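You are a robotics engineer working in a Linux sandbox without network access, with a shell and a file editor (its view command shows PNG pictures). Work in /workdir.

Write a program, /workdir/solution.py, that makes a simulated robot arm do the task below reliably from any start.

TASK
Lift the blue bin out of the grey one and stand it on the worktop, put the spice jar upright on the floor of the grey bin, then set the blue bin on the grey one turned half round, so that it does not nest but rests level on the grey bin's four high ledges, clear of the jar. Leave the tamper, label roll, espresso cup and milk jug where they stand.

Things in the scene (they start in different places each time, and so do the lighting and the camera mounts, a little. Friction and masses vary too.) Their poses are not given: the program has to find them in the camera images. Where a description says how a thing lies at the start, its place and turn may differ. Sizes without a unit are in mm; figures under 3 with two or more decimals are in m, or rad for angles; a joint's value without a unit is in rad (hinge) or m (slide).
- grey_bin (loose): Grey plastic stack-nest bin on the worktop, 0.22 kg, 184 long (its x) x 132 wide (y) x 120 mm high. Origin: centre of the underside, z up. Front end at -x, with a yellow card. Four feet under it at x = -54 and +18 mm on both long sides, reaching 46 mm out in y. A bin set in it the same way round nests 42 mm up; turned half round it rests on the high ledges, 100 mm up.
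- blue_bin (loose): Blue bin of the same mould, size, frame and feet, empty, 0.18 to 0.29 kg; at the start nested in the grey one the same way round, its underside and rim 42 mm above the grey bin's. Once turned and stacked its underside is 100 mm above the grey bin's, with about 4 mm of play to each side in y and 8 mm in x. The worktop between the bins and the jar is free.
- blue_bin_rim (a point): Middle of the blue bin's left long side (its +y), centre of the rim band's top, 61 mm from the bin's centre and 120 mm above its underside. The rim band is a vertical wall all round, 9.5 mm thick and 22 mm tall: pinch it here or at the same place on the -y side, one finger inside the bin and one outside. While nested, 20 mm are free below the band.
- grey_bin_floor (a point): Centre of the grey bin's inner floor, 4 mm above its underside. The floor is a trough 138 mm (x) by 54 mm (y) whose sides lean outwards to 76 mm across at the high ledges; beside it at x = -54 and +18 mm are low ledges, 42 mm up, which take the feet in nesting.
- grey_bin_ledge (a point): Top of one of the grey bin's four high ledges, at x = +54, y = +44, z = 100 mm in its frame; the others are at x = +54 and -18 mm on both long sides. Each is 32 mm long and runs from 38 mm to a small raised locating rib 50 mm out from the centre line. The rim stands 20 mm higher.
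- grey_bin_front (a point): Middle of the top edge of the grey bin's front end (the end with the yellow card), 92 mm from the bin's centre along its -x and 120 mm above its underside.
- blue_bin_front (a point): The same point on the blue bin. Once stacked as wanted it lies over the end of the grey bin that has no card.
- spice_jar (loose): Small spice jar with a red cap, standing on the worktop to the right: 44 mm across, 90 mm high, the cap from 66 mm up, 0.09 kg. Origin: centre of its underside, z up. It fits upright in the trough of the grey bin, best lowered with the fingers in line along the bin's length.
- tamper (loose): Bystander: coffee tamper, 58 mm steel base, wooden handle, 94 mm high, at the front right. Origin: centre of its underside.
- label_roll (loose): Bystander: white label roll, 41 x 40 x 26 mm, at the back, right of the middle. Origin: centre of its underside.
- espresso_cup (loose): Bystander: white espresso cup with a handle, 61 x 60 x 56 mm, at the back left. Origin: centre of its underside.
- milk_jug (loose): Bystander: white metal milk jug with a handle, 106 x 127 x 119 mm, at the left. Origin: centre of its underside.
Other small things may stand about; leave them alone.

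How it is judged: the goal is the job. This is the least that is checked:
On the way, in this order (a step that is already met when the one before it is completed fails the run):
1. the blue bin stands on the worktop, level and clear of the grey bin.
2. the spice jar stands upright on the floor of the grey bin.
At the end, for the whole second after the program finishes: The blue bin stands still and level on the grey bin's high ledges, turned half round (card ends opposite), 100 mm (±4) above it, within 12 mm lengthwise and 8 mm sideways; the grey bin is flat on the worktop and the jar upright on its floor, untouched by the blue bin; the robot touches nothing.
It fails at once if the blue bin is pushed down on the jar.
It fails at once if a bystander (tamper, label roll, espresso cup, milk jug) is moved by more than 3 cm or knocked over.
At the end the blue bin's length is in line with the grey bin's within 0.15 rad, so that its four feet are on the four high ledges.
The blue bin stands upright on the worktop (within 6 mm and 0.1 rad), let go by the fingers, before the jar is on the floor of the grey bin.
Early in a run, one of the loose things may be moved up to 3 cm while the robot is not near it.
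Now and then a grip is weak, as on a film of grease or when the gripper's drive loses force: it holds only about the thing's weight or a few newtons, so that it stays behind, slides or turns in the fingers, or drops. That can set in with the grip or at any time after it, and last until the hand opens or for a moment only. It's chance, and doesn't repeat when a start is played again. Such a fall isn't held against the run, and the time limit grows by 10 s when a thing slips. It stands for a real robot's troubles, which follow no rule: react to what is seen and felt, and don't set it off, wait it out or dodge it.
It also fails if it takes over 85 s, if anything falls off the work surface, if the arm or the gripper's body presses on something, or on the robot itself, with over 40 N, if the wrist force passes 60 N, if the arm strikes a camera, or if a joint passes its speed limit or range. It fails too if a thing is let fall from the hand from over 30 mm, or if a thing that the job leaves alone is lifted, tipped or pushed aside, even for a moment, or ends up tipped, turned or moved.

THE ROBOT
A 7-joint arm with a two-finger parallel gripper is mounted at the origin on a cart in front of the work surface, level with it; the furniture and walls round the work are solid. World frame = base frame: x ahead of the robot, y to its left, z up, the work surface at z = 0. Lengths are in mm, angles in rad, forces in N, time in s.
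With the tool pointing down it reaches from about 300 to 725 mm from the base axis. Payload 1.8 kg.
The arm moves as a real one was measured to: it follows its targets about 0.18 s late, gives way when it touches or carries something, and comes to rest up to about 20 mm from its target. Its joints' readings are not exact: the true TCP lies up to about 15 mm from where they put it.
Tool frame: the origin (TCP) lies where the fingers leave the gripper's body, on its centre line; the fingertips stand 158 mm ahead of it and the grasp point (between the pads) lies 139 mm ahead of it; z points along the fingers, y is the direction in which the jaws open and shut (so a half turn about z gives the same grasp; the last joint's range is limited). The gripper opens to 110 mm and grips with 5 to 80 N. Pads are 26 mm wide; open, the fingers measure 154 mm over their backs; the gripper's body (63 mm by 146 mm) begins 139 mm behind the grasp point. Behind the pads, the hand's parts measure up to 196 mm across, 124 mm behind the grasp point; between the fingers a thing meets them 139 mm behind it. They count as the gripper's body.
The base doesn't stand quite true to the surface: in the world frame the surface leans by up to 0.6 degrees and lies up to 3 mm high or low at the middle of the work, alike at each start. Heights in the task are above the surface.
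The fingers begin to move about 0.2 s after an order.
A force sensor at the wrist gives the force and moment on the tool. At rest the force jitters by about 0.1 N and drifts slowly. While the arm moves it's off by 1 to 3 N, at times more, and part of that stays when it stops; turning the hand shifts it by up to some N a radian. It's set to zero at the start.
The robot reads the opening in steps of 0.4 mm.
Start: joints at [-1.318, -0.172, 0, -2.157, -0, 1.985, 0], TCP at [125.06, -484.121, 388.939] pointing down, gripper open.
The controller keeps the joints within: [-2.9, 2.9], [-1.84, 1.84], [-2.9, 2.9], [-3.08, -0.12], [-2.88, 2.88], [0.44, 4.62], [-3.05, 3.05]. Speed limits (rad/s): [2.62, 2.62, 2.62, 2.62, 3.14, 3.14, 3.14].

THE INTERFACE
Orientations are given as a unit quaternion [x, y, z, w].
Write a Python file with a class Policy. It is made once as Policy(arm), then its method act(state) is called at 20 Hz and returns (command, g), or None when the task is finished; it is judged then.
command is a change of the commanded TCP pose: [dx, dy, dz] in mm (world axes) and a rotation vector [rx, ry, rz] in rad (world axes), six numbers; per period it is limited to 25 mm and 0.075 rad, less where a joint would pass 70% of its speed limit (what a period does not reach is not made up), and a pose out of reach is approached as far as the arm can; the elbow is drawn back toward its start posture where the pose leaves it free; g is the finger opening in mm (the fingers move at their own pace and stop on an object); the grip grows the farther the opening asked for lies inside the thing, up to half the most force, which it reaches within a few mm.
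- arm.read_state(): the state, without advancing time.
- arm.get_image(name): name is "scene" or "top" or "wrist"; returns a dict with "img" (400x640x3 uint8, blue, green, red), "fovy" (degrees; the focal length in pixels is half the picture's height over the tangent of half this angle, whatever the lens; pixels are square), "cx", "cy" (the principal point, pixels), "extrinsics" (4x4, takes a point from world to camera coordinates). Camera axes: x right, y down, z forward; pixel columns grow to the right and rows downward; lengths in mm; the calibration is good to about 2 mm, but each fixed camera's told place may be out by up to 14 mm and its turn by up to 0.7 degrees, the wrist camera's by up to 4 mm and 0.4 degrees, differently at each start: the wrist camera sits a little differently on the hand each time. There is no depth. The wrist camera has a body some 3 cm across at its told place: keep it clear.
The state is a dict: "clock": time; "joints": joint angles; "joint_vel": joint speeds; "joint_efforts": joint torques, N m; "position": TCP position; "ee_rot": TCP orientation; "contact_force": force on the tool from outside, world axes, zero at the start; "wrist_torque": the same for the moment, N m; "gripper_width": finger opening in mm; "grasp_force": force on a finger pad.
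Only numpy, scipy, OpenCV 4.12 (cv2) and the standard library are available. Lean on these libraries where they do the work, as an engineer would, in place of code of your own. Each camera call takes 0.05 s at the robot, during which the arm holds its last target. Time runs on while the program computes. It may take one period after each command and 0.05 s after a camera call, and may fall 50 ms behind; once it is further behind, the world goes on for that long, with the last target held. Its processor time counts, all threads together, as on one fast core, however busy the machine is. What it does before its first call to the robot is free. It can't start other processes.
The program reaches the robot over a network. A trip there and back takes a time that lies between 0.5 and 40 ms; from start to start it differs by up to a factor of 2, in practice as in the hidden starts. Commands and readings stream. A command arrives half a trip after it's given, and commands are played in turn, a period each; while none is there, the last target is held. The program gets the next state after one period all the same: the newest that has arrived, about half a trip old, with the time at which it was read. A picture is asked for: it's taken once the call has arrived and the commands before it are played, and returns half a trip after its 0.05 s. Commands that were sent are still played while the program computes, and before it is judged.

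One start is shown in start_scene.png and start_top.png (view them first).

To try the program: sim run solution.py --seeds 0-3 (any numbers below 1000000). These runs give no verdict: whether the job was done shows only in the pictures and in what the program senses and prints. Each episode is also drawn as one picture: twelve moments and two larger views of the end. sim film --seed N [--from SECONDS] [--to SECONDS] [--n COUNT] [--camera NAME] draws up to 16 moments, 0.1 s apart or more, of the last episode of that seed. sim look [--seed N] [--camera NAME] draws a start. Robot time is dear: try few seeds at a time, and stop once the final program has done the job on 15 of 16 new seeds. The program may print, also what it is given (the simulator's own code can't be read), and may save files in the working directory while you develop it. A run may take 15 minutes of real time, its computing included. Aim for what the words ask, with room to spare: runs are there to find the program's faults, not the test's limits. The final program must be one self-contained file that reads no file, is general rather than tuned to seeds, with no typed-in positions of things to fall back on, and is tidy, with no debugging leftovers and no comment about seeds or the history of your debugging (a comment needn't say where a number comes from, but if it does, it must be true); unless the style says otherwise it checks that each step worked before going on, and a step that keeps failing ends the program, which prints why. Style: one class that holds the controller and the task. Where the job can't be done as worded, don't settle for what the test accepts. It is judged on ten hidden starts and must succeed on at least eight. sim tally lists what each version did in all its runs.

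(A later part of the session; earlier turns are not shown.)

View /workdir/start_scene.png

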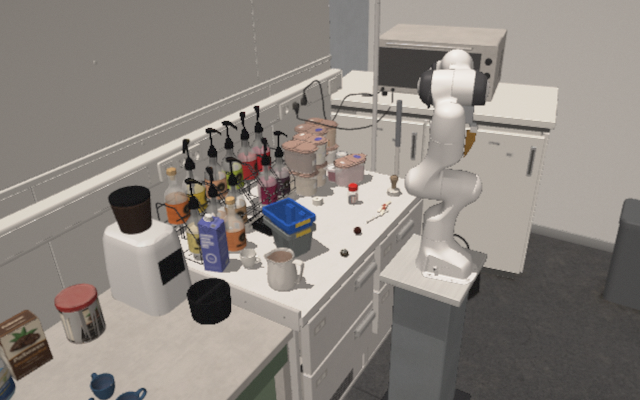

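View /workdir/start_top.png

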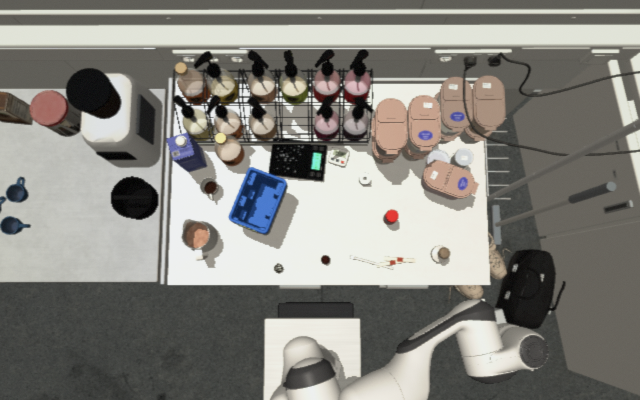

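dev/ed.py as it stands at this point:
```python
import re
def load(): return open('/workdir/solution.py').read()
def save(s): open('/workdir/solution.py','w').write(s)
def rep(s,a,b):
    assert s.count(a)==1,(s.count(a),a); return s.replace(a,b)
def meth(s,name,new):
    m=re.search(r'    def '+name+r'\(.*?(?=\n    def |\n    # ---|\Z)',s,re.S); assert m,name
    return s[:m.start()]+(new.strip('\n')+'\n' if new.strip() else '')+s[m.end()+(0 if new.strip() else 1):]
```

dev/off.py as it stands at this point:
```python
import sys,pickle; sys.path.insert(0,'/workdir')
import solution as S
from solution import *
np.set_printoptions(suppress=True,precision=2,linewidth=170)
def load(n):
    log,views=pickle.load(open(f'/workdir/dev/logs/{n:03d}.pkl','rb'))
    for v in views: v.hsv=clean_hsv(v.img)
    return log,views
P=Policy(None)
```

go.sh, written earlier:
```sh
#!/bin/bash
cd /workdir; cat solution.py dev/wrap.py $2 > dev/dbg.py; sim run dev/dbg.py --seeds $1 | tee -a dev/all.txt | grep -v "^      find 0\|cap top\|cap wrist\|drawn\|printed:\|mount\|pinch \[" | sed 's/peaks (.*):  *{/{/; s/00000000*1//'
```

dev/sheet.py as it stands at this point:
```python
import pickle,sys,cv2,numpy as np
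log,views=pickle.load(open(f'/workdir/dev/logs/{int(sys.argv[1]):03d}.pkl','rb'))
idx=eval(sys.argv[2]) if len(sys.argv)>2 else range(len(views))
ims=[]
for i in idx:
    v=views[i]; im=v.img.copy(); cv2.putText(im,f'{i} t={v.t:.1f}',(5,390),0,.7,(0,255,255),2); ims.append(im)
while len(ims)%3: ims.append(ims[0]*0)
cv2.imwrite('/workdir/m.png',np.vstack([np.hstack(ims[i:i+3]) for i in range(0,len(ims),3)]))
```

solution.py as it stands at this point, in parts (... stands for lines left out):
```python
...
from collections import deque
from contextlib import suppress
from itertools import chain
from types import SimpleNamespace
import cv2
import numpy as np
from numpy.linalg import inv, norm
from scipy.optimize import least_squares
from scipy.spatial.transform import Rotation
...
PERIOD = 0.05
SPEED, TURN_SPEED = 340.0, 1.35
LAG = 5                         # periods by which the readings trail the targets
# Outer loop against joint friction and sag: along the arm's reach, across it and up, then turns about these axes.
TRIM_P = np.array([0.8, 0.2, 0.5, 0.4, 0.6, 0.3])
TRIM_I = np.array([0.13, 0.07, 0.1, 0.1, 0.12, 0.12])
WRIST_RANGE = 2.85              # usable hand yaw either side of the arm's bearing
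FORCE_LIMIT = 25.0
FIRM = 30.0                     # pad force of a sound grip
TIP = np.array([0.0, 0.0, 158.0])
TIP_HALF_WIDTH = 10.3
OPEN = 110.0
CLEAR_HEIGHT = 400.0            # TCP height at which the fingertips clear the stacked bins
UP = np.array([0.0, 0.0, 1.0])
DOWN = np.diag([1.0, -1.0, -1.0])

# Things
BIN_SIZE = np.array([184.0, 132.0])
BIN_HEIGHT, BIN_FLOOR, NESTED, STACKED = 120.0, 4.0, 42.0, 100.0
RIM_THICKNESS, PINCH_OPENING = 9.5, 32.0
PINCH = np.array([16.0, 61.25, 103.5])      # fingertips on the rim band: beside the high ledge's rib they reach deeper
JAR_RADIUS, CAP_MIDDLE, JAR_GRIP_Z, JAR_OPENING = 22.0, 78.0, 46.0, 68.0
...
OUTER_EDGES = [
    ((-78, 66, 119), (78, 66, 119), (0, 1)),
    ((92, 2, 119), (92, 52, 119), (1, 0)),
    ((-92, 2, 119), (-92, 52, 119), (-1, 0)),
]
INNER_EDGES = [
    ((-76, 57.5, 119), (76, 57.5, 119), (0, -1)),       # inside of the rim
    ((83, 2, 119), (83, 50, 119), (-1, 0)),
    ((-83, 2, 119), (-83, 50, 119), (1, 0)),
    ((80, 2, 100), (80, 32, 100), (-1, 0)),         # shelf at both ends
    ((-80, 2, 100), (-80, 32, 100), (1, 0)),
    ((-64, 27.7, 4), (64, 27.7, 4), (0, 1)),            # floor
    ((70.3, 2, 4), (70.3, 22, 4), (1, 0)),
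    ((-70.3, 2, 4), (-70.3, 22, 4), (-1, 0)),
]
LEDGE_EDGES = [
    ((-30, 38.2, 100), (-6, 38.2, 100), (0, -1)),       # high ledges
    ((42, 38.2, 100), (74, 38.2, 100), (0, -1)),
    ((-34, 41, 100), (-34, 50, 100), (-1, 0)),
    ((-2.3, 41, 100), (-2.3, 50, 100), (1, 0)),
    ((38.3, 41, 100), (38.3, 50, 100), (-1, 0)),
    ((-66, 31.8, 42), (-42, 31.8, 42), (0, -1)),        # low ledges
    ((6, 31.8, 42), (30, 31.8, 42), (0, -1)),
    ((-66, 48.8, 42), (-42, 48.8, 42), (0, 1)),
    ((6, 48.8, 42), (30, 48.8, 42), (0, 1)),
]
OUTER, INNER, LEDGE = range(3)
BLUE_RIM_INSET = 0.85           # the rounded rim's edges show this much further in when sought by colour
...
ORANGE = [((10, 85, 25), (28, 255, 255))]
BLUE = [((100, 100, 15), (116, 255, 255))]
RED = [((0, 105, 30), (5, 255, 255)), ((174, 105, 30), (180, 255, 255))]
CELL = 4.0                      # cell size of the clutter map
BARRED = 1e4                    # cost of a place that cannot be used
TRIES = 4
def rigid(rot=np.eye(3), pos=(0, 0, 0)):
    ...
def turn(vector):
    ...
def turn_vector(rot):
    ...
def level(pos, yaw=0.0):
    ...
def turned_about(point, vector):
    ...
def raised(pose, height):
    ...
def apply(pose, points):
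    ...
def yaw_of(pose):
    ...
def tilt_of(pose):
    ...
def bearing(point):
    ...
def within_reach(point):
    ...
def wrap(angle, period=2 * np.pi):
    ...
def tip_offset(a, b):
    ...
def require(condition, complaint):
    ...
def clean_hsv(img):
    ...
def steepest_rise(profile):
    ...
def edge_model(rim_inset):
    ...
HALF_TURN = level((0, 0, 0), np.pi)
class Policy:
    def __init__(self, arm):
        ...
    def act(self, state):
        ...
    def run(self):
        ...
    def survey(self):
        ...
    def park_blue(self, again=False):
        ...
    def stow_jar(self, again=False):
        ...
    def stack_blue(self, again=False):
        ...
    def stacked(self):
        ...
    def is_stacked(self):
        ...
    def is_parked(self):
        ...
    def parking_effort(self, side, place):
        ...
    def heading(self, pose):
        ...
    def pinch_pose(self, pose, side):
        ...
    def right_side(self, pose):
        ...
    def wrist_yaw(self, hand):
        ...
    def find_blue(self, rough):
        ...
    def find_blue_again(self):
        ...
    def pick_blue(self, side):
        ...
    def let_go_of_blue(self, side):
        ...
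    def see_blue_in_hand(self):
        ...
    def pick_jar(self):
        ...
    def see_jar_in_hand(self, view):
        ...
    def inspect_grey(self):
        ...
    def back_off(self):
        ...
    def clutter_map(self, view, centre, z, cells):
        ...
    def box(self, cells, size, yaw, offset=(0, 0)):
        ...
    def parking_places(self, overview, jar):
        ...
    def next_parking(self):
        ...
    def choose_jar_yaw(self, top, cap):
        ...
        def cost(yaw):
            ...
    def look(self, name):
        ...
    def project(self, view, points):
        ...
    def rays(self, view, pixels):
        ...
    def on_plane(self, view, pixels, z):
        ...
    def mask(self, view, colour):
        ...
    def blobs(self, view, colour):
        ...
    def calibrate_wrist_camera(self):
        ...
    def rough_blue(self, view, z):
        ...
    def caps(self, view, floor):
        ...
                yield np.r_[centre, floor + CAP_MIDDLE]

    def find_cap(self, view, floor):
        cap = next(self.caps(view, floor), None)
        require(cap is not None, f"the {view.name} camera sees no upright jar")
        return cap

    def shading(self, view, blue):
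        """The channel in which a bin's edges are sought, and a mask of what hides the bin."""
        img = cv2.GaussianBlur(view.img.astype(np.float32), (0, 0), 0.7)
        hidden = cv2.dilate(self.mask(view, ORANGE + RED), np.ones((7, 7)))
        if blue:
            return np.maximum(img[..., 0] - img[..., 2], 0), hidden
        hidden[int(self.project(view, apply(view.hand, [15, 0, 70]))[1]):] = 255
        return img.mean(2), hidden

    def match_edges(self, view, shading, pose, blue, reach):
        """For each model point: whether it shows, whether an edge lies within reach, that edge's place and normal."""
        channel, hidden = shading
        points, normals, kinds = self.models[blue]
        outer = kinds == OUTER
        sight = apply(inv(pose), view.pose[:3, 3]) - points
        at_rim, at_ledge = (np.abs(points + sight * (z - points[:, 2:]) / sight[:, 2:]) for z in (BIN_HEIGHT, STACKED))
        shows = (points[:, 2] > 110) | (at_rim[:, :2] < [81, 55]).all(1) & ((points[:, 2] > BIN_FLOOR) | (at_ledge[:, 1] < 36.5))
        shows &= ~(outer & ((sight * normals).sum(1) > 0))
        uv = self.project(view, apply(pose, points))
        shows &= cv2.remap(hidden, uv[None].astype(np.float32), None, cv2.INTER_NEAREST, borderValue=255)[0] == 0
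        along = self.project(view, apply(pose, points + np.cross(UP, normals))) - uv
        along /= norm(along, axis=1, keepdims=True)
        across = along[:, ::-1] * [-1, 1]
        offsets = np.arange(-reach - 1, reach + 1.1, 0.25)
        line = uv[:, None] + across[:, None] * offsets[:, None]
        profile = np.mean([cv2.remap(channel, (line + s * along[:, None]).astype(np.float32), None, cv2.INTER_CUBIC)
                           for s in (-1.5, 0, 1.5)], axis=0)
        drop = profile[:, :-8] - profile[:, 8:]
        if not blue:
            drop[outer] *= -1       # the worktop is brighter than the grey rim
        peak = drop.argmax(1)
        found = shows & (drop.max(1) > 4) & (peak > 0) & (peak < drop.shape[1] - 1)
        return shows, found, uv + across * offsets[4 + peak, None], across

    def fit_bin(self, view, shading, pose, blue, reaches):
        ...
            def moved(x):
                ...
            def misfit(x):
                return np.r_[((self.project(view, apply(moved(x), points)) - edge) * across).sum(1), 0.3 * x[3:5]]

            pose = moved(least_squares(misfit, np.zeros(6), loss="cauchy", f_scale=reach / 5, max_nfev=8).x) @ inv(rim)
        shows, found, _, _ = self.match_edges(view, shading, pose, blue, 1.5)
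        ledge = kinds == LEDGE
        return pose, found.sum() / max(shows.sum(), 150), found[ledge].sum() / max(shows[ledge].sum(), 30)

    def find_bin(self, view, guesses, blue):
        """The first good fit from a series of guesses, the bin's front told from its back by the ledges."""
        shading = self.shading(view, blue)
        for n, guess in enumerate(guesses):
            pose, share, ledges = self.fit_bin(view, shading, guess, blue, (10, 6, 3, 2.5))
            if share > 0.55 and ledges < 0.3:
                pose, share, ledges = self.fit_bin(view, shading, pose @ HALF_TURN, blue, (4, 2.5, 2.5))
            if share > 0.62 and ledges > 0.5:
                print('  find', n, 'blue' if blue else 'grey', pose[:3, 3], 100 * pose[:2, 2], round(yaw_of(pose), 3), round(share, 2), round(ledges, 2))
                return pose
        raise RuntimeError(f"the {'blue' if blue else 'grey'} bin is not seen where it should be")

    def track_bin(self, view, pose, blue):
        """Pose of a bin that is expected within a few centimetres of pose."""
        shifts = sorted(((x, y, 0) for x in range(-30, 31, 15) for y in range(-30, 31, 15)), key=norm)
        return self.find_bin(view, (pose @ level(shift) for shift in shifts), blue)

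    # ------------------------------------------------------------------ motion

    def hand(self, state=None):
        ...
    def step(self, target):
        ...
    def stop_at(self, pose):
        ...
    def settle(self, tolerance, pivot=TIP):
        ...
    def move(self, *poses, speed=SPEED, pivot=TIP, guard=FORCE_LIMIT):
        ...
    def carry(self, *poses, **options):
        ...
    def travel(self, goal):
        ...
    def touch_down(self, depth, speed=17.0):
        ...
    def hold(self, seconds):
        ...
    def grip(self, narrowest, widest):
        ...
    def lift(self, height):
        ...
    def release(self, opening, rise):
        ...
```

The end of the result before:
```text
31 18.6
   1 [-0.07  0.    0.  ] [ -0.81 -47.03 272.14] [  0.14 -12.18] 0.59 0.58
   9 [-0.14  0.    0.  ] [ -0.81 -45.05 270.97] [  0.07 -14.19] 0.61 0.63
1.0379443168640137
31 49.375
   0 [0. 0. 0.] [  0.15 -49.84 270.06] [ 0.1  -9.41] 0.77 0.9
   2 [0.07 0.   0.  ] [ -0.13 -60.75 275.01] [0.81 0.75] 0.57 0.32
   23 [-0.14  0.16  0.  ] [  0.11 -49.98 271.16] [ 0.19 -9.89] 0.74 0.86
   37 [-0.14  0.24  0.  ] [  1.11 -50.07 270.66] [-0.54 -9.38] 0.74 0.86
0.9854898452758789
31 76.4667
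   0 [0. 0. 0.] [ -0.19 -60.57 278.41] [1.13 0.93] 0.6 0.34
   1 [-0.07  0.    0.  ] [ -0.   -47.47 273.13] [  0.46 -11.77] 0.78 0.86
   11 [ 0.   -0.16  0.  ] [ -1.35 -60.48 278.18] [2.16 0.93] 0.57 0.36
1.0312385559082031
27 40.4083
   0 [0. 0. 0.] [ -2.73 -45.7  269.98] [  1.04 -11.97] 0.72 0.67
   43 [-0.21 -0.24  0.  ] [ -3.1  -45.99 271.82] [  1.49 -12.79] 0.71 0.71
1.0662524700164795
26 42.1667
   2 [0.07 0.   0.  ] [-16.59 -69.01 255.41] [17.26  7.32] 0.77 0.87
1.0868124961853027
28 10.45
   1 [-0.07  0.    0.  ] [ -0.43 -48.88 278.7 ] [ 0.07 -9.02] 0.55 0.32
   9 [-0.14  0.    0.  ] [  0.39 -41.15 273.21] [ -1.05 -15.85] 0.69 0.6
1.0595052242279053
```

```bash
cd /workdir; cat > dev/p8.py <<'E'
from ed import *
s=load()
s=meth(s,'shading','''
    def shading(self, view, blue):
        """The channel in which a bin's edges are sought, and a mask of what hides the bin."""
        img = cv2.GaussianBlur(view.img.astype(np.float32), (0, 0), 0.7)
        hidden = self.mask(view, ORANGE + RED)
        row = int(self.project(view, apply(view.hand, FINGER_ROOT))[1])      # from here down the hand's grey parts show
        if not blue:
            hidden[row:] = 255
            return img.mean(2), cv2.dilate(hidden, np.ones((7, 7)))
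        hidden = cv2.dilate(hidden, np.ones((7, 7)))
        hidden[row:] |= ~cv2.dilate(self.mask(view, BLUE), np.ones((3, 3)))[row:]
        return np.maximum(img[..., 0] - img[..., 2], 0), hidden
''')
s=rep(s,"TIP_HALF_WIDTH = 10.3","TIP_HALF_WIDTH = 10.3\nFINGER_ROOT = np.array([15.0, 0.0, 50.0])")
s=rep(s,"0.3 * x[3:5]","0.1 * x[3:5]")
s=meth(s,'find_bin','''
    def find_bin(self, view, guesses, blue):
        """The first good fit from a series of guesses, the bin's front told from its back by the ledges."""
        shading = self.shading(view, blue)
        for n, guess in enumerate(guesses):
            pose, share, ledges = self.fit_bin(view, shading, guess, blue, (10, 6, 3))
            if share < 0.55:
                continue
            pose, share, ledges = self.fit_bin(view, shading, pose if ledges > 0.22 else pose @ HALF_TURN, blue, (4, 3, 2.5))
            if share > 0.68 and ledges > 0.5:
                print('  find', n, 'blue' if blue else 'grey', pose[:3, 3], 100 * pose[:2, 2], round(yaw_of(pose), 3), round(share, 2), round(ledges, 2))
                return pose
        raise RuntimeError(f"the {'blue' if blue else 'grey'} bin is not seen where it should be")
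''')
save(s)
E
(cd dev; python3 p8.py); python3 - <<'E'
import sys,time; sys.path.insert(0,'/workdir/dev')
from off import *
ims=[]
for n,t in ((31,18.6),(31,49.4),(31,76.5),(27,40.4),(26,42.2),(28,10.4)):
    log,V=load(n); v=min((v for v in V if v.name=='wrist'),key=lambda v:abs(v.t-t)); sh=P.shading(v,True)
    print(n,v.t,P.project(v, apply(v.hand, FINGER_ROOT))); seen=[]
    h=rigid(DOWN,(0,-61,264)); h=h if t<30 else h@HALF_TURN
    turns = sorted(((roll, pitch, 0) for roll in np.arange(-0.35, 0.15, 0.07) for pitch in np.linspace(-0.24, 0.24, 7)), key=norm); best=(0,)
    for i,tt in enumerate(turns):
        p,a,b=P.fit_bin(v,sh,v.hand@turned_about(TIP-UP*8,tt)@h,True,(10,6,3))
        if a<.55: continue
        p,a,b=P.fit_bin(v,sh,p,True,(4,3,2.5)); q=inv(v.hand)@p
        if a>best[0]: best=(a,p)
        if a>.55 and b>.3 and all(norm(q[:3,3]-x)>.7 for x in seen): seen.append(q[:3,3]); print('  ',i,np.round(tt,2),q[:3,3],100*q[:2,2],round(a,2),round(b,2))
    shows,found,_,_=P.match_edges(v,sh,best[1],True,1.5); im=cv2.resize(v.img,None,fx=2.6,fy=2.6)
    for u,f in zip(P.project(v,apply(best[1],P.models[True][0]))[shows],found[shows]): cv2.circle(im,tuple((u*2.6+.8).round().astype(int)),2,(0,255,0) if f else (0,0,255),-1)
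    ims.append(im[200:1000,350:980])
cv2.imwrite('/workdir/m.png',np.vstack([np.hstack(ims[:3]),np.hstack(ims[3:])]))
E
```

View /workdir/m.png

```text
31 18.6 [357.8  270.65]
   1 [-0.07  0.    0.  ] [ -0.77 -47.03 272.15] [  0.12 -12.19] 0.71 0.59
   9 [-0.14  0.    0.  ] [ -0.72 -45.04 271.  ] [ -0.   -14.23] 0.72 0.6
   12 [0.   0.16 0.  ] [ -0.73 -56.01 275.75] [ 0.36 -3.21] 0.61 0.35
31 49.375 [357.8  270.65]
   0 [0. 0. 0.] [  0.14 -49.85 270.08] [ 0.11 -9.41] 0.91 0.94
   2 [0.07 0.   0.  ] [ -0.13 -60.74 274.97] [0.81 0.73] 0.67 0.35
31 76.4667 [357.8  270.65]
   0 [0. 0. 0.] [ -0.18 -60.54 278.42] [1.12 0.89] 0.69 0.35
   1 [-0.07  0.    0.  ] [ -0.07 -47.47 273.08] [  0.52 -11.79] 0.94 0.89
27 40.4083 [359.78 288.95]
   0 [0. 0. 0.] [ -2.7  -45.71 270.03] [  1.01 -11.98] 0.86 0.7
   3 [ 0.   -0.08  0.  ] [ -3.11 -57.15 276.58] [ 1.64 -1.86] 0.62 0.31
   43 [-0.21 -0.24  0.  ] [ -3.04 -45.96 271.5 ] [  1.42 -12.58] 0.82 0.73
26 42.1667 [369.09 275.5 ]
   0 [0. 0. 0.] [-16.6  -69.02 255.4 ] [17.26  7.33] 0.94 0.94
28 10.45 [354.48 282.17]
   1 [-0.07  0.    0.  ] [ -0.44 -49.19 278.91] [ 0.08 -8.75] 0.65 0.33
   5 [-0.07 -0.08  0.  ] [ -0.11 -48.07 277.84] [-0.28 -9.55] 0.64 0.32
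   9 [-0.14  0.    0.  ] [  0.37 -41.13 273.11] [ -1.02 -15.81] 0.83 0.61
```

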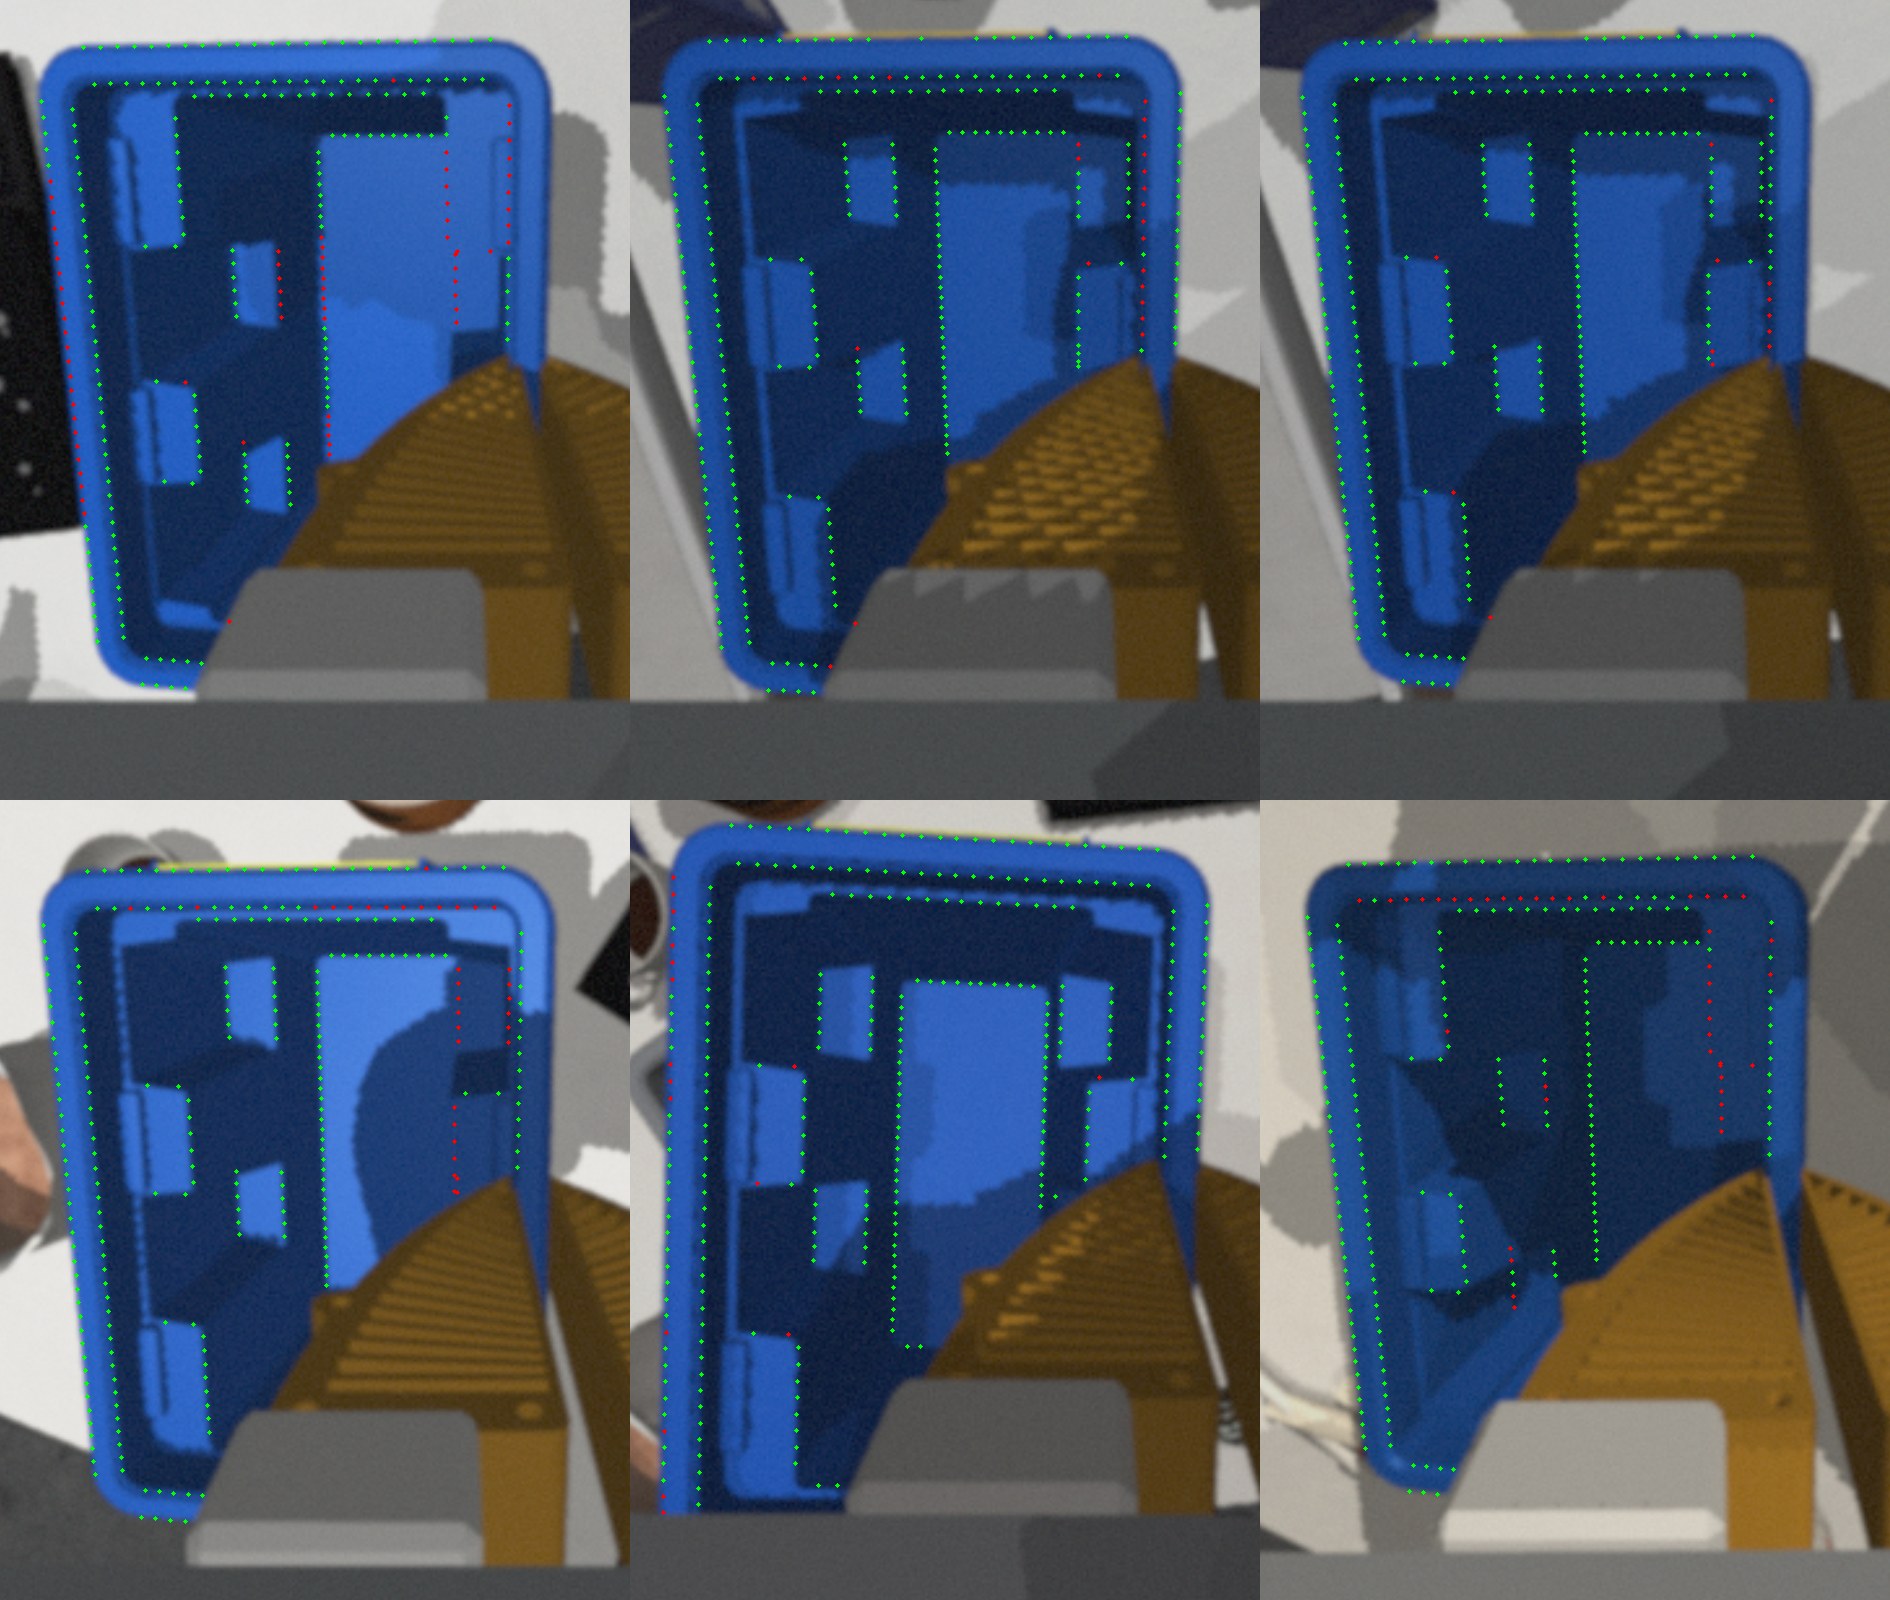

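```bash
cd /workdir; cat > dev/p9.py <<'E'
from ed import *
s=load()
s=rep(s,'''        shows &= ~(outer & ((sight * normals).sum(1) > 0))
''','''        facing = (sight * normals).sum(1) / sight[:, 2]     # positive where the wall below an edge is seen
        shows &= np.where(outer, blue | (facing < 0), (points[:, 2] != STACKED) | (facing > -0.07))
''')
save(s)
E
(cd dev; python3 p9.py);  echo "[(9,1.5,8.9),(3,1.9,8.9),(1,1.9,8.9),(3,3,8.9)]" > dev/cases.txt; rm -rf dev/case; mkdir dev/case; dev/go.sh 26-29 dev/weak.py
```

```text
seed 26: ran (46.84 s, 0.08 s of it while the program computed)
  {'wrist_N': 4.38, 'joint_speed': 0.53}
    CASE (3, 1.9, 8.9)
    parking 77 -1.83 [506.29 -39.62] grey [556.83 203.98] 0.44 jar [ 431.75 -451.23] [ 25.63 -18.01]
    held [-15.86 -61.73 261.51] [0.15 0.88] 7.2 40
    held [-15.68 -60.87 262.12] [0.06 0.14] 7.2 40
    held [-15.37 -60.83 262.07] [-0.52 -0.03] 7.2 40
    14.8 s, park_blue: done
    jar yaw -0.9686356089873804 7.919276707641687
    jar [ -1.39   0.   204.  ] 40.1 40
    jar [ -1.39   0.   204.  ] 40.1 40
    jar [ -1.71   0.   204.  ] 40.1 40
    cap in grey [array([ 1.23, -1.76, 81.97])]
    32.0 s, stow_jar: done
    held [ 13.12 -61.01 261.37] [0.76 0.33] 7.2 40
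    held [ 12.95 -60.45 261.98] [ 0.85 -0.32] 7.2 40
    WEAK at 38.92 11.2
    held [ 10.37 -50.45 266.9 ] [ 2.75 -8.87] 9.1 8
    held [ 10.71 -49.5  266.97] [ 2.55 -9.74] 9.1 8
    landed [-0.41  1.2  -1.29] [ 0.94  0.47 -0.31]
    WEAK over 43.51 9.1
    final [ 0.25  1.   -0.23] [-0.01 -0.23 -0.37]
    45.3 s, stack_blue: done
    log 34 t 45.3
seed 27: ran (46.69 s, 0.08 s of it while the program computed)
  {'wrist_N': 4.79, 'joint_speed': 0.55}
    CASE (1, 1.9, 8.9)
    parking 71 -1.57 [501.57 -49.01] grey [505.47 157.27] -0.21 jar [ 529.66 -239.29] [ 5.1 -2.4]
    held [-17.01 -61.12 262.12] [0.04 0.21] 7.2 40
    held [-16.65 -59.74 263.02] [-0.27 -0.98] 7.2 40
    WEAK at 10.26 10.2
      find 1 blue [481.15 -50.9   14.62] [13.09  2.75] -1.76 0.73 0.78
    held [-12.26 -45.25 270.  ] [ -3.76 -12.99] 9.1 9
    WEAK over 13.32 9.1
    14.8 s, park_blue: done
    jar yaw -1.6464143496493395 10.050485698781088
    jar [ -1.94   0.   204.  ] 40.1 40
    jar [ -1.62   0.   204.  ] 40.1 40
    jar [ -1.62   0.   204.  ] 40.1 40
    cap in grey [array([ 1.92, -1.43, 81.97])]
    29.8 s, stow_jar: done
    held [ 13.81 -61.37 260.73] [0.8  0.25] 7.2 40
    held [ 13.55 -60.08 261.63] [ 1.06 -0.92] 7.2 40
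    held [ 13.47 -59.91 261.38] [ 0.97 -0.91] 7.2 40
    held [ 13.43 -59.91 261.48] [ 1.   -0.91] 7.2 40
    landed [0.03 0.34 0.  ] [-0.03  0.15 -0.09]
    final [-1.13  1.21  0.54] [-0.02  0.02 -0.4 ]
    45.1 s, stack_blue: done
    log 32 t 45.1
seed 28: ran (47.3 s, 0.08 s of it while the program computed)
  {'wrist_N': 4.76, 'joint_speed': 0.55}
    CASE (9, 1.5, 8.9)
    parking 74 -1.57 [523.93  86.5 ] grey [538.03 291.23] -0.25 jar [ 565.83 -254.24] [ 20.39 -26.3 ]
    held [-18.03 -61.12 261.81] [0.46 0.18] 7.2 40
    held [-17.13 -60.01 262.63] [-0.32 -0.85] 7.2 40
    held [-17.54 -59.99 262.62] [-0.02 -0.66] 7.2 40
    16.3 s, park_blue: done
    jar yaw -2.8402834533239476 26.622531574750433
    jar [ -1.26   0.   204.  ] 40.1 40
    jar [ -0.94   0.   204.  ] 40.1 40
    jar [ -0.61   0.   204.  ] 40.1 40
    cap in grey [array([ 3.39, -3.69, 81.93])]
    32.1 s, stow_jar: done
    held [ 16.37 -61.51 260.31] [0.05 0.27] 7.2 40
    held [ 16.15 -60.35 260.96] [ 0.28 -0.69] 7.2 40
    held [ 16.57 -60.33 260.93] [-0.15 -0.54] 7.2 40
    held [ 16.64 -60.09 260.78] [-0.24 -0.74] 7.2 40
    landed [-1.64 -1.12 -0.66] [ 0.13  0.08 -0.03]
    final [-3.21 -0.55  0.41] [ 0.01  0.15 -0.29]
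    45.8 s, stack_blue: done
    log 33 t 45.8
seed 29: ran (49.01 s, 0.08 s of it while the program computed)
  {'wrist_N': 4.57, 'joint_speed': 0.55}
    CASE (3, 3, 8.9)
    parking 68 -1.57 [476.13  58.66] grey [500.69 259.18] -0.2 jar [ 403.57 -437.86] [23.53 -3.53]
    held [-17.31 -60.99 261.71] [0.24 0.33] 7.2 40
    held [-17.05 -60.4  262.1 ] [-0.04 -0.19] 7.2 40
    held [-16.94 -60.33 262.26] [-0.31 -0.34] 7.2 40
    15.2 s, park_blue: done
    jar yaw -1.7686362719410977 8.108848937351869
    jar [ -0.68   0.   204.  ] 40.1 40
    jar [ -0.68   0.   204.  ] 40.1 40
    jar [ -0.36   0.   204.  ] 40.1 40
    cap in grey [array([ 2.27, -0.89, 81.97])]
    33.8 s, stow_jar: done
    held [ 15.63 -61.63 260.18] [0.39 0.44] 7.2 40
    held [ 15.42 -61.01 260.53] [ 0.58 -0.06] 7.2 40
    WEAK at 42.43 11.2
    held [ 12.97 -52.43 265.07] [ 2.44 -7.46] 9.1 7
    held [ 12.78 -51.51 265.49] [ 2.6  -8.21] 9.1 7
    landed [ 1.17 -0.44  0.09] [ 0.26 -0.23 -0.14]
    WEAK over 45.96 9.1
    final [-0.88 -0.57  0.73] [ 0.16 -0.08 -0.42]
    47.5 s, stack_blue: done
    log 35 t 47.5
4 run
```

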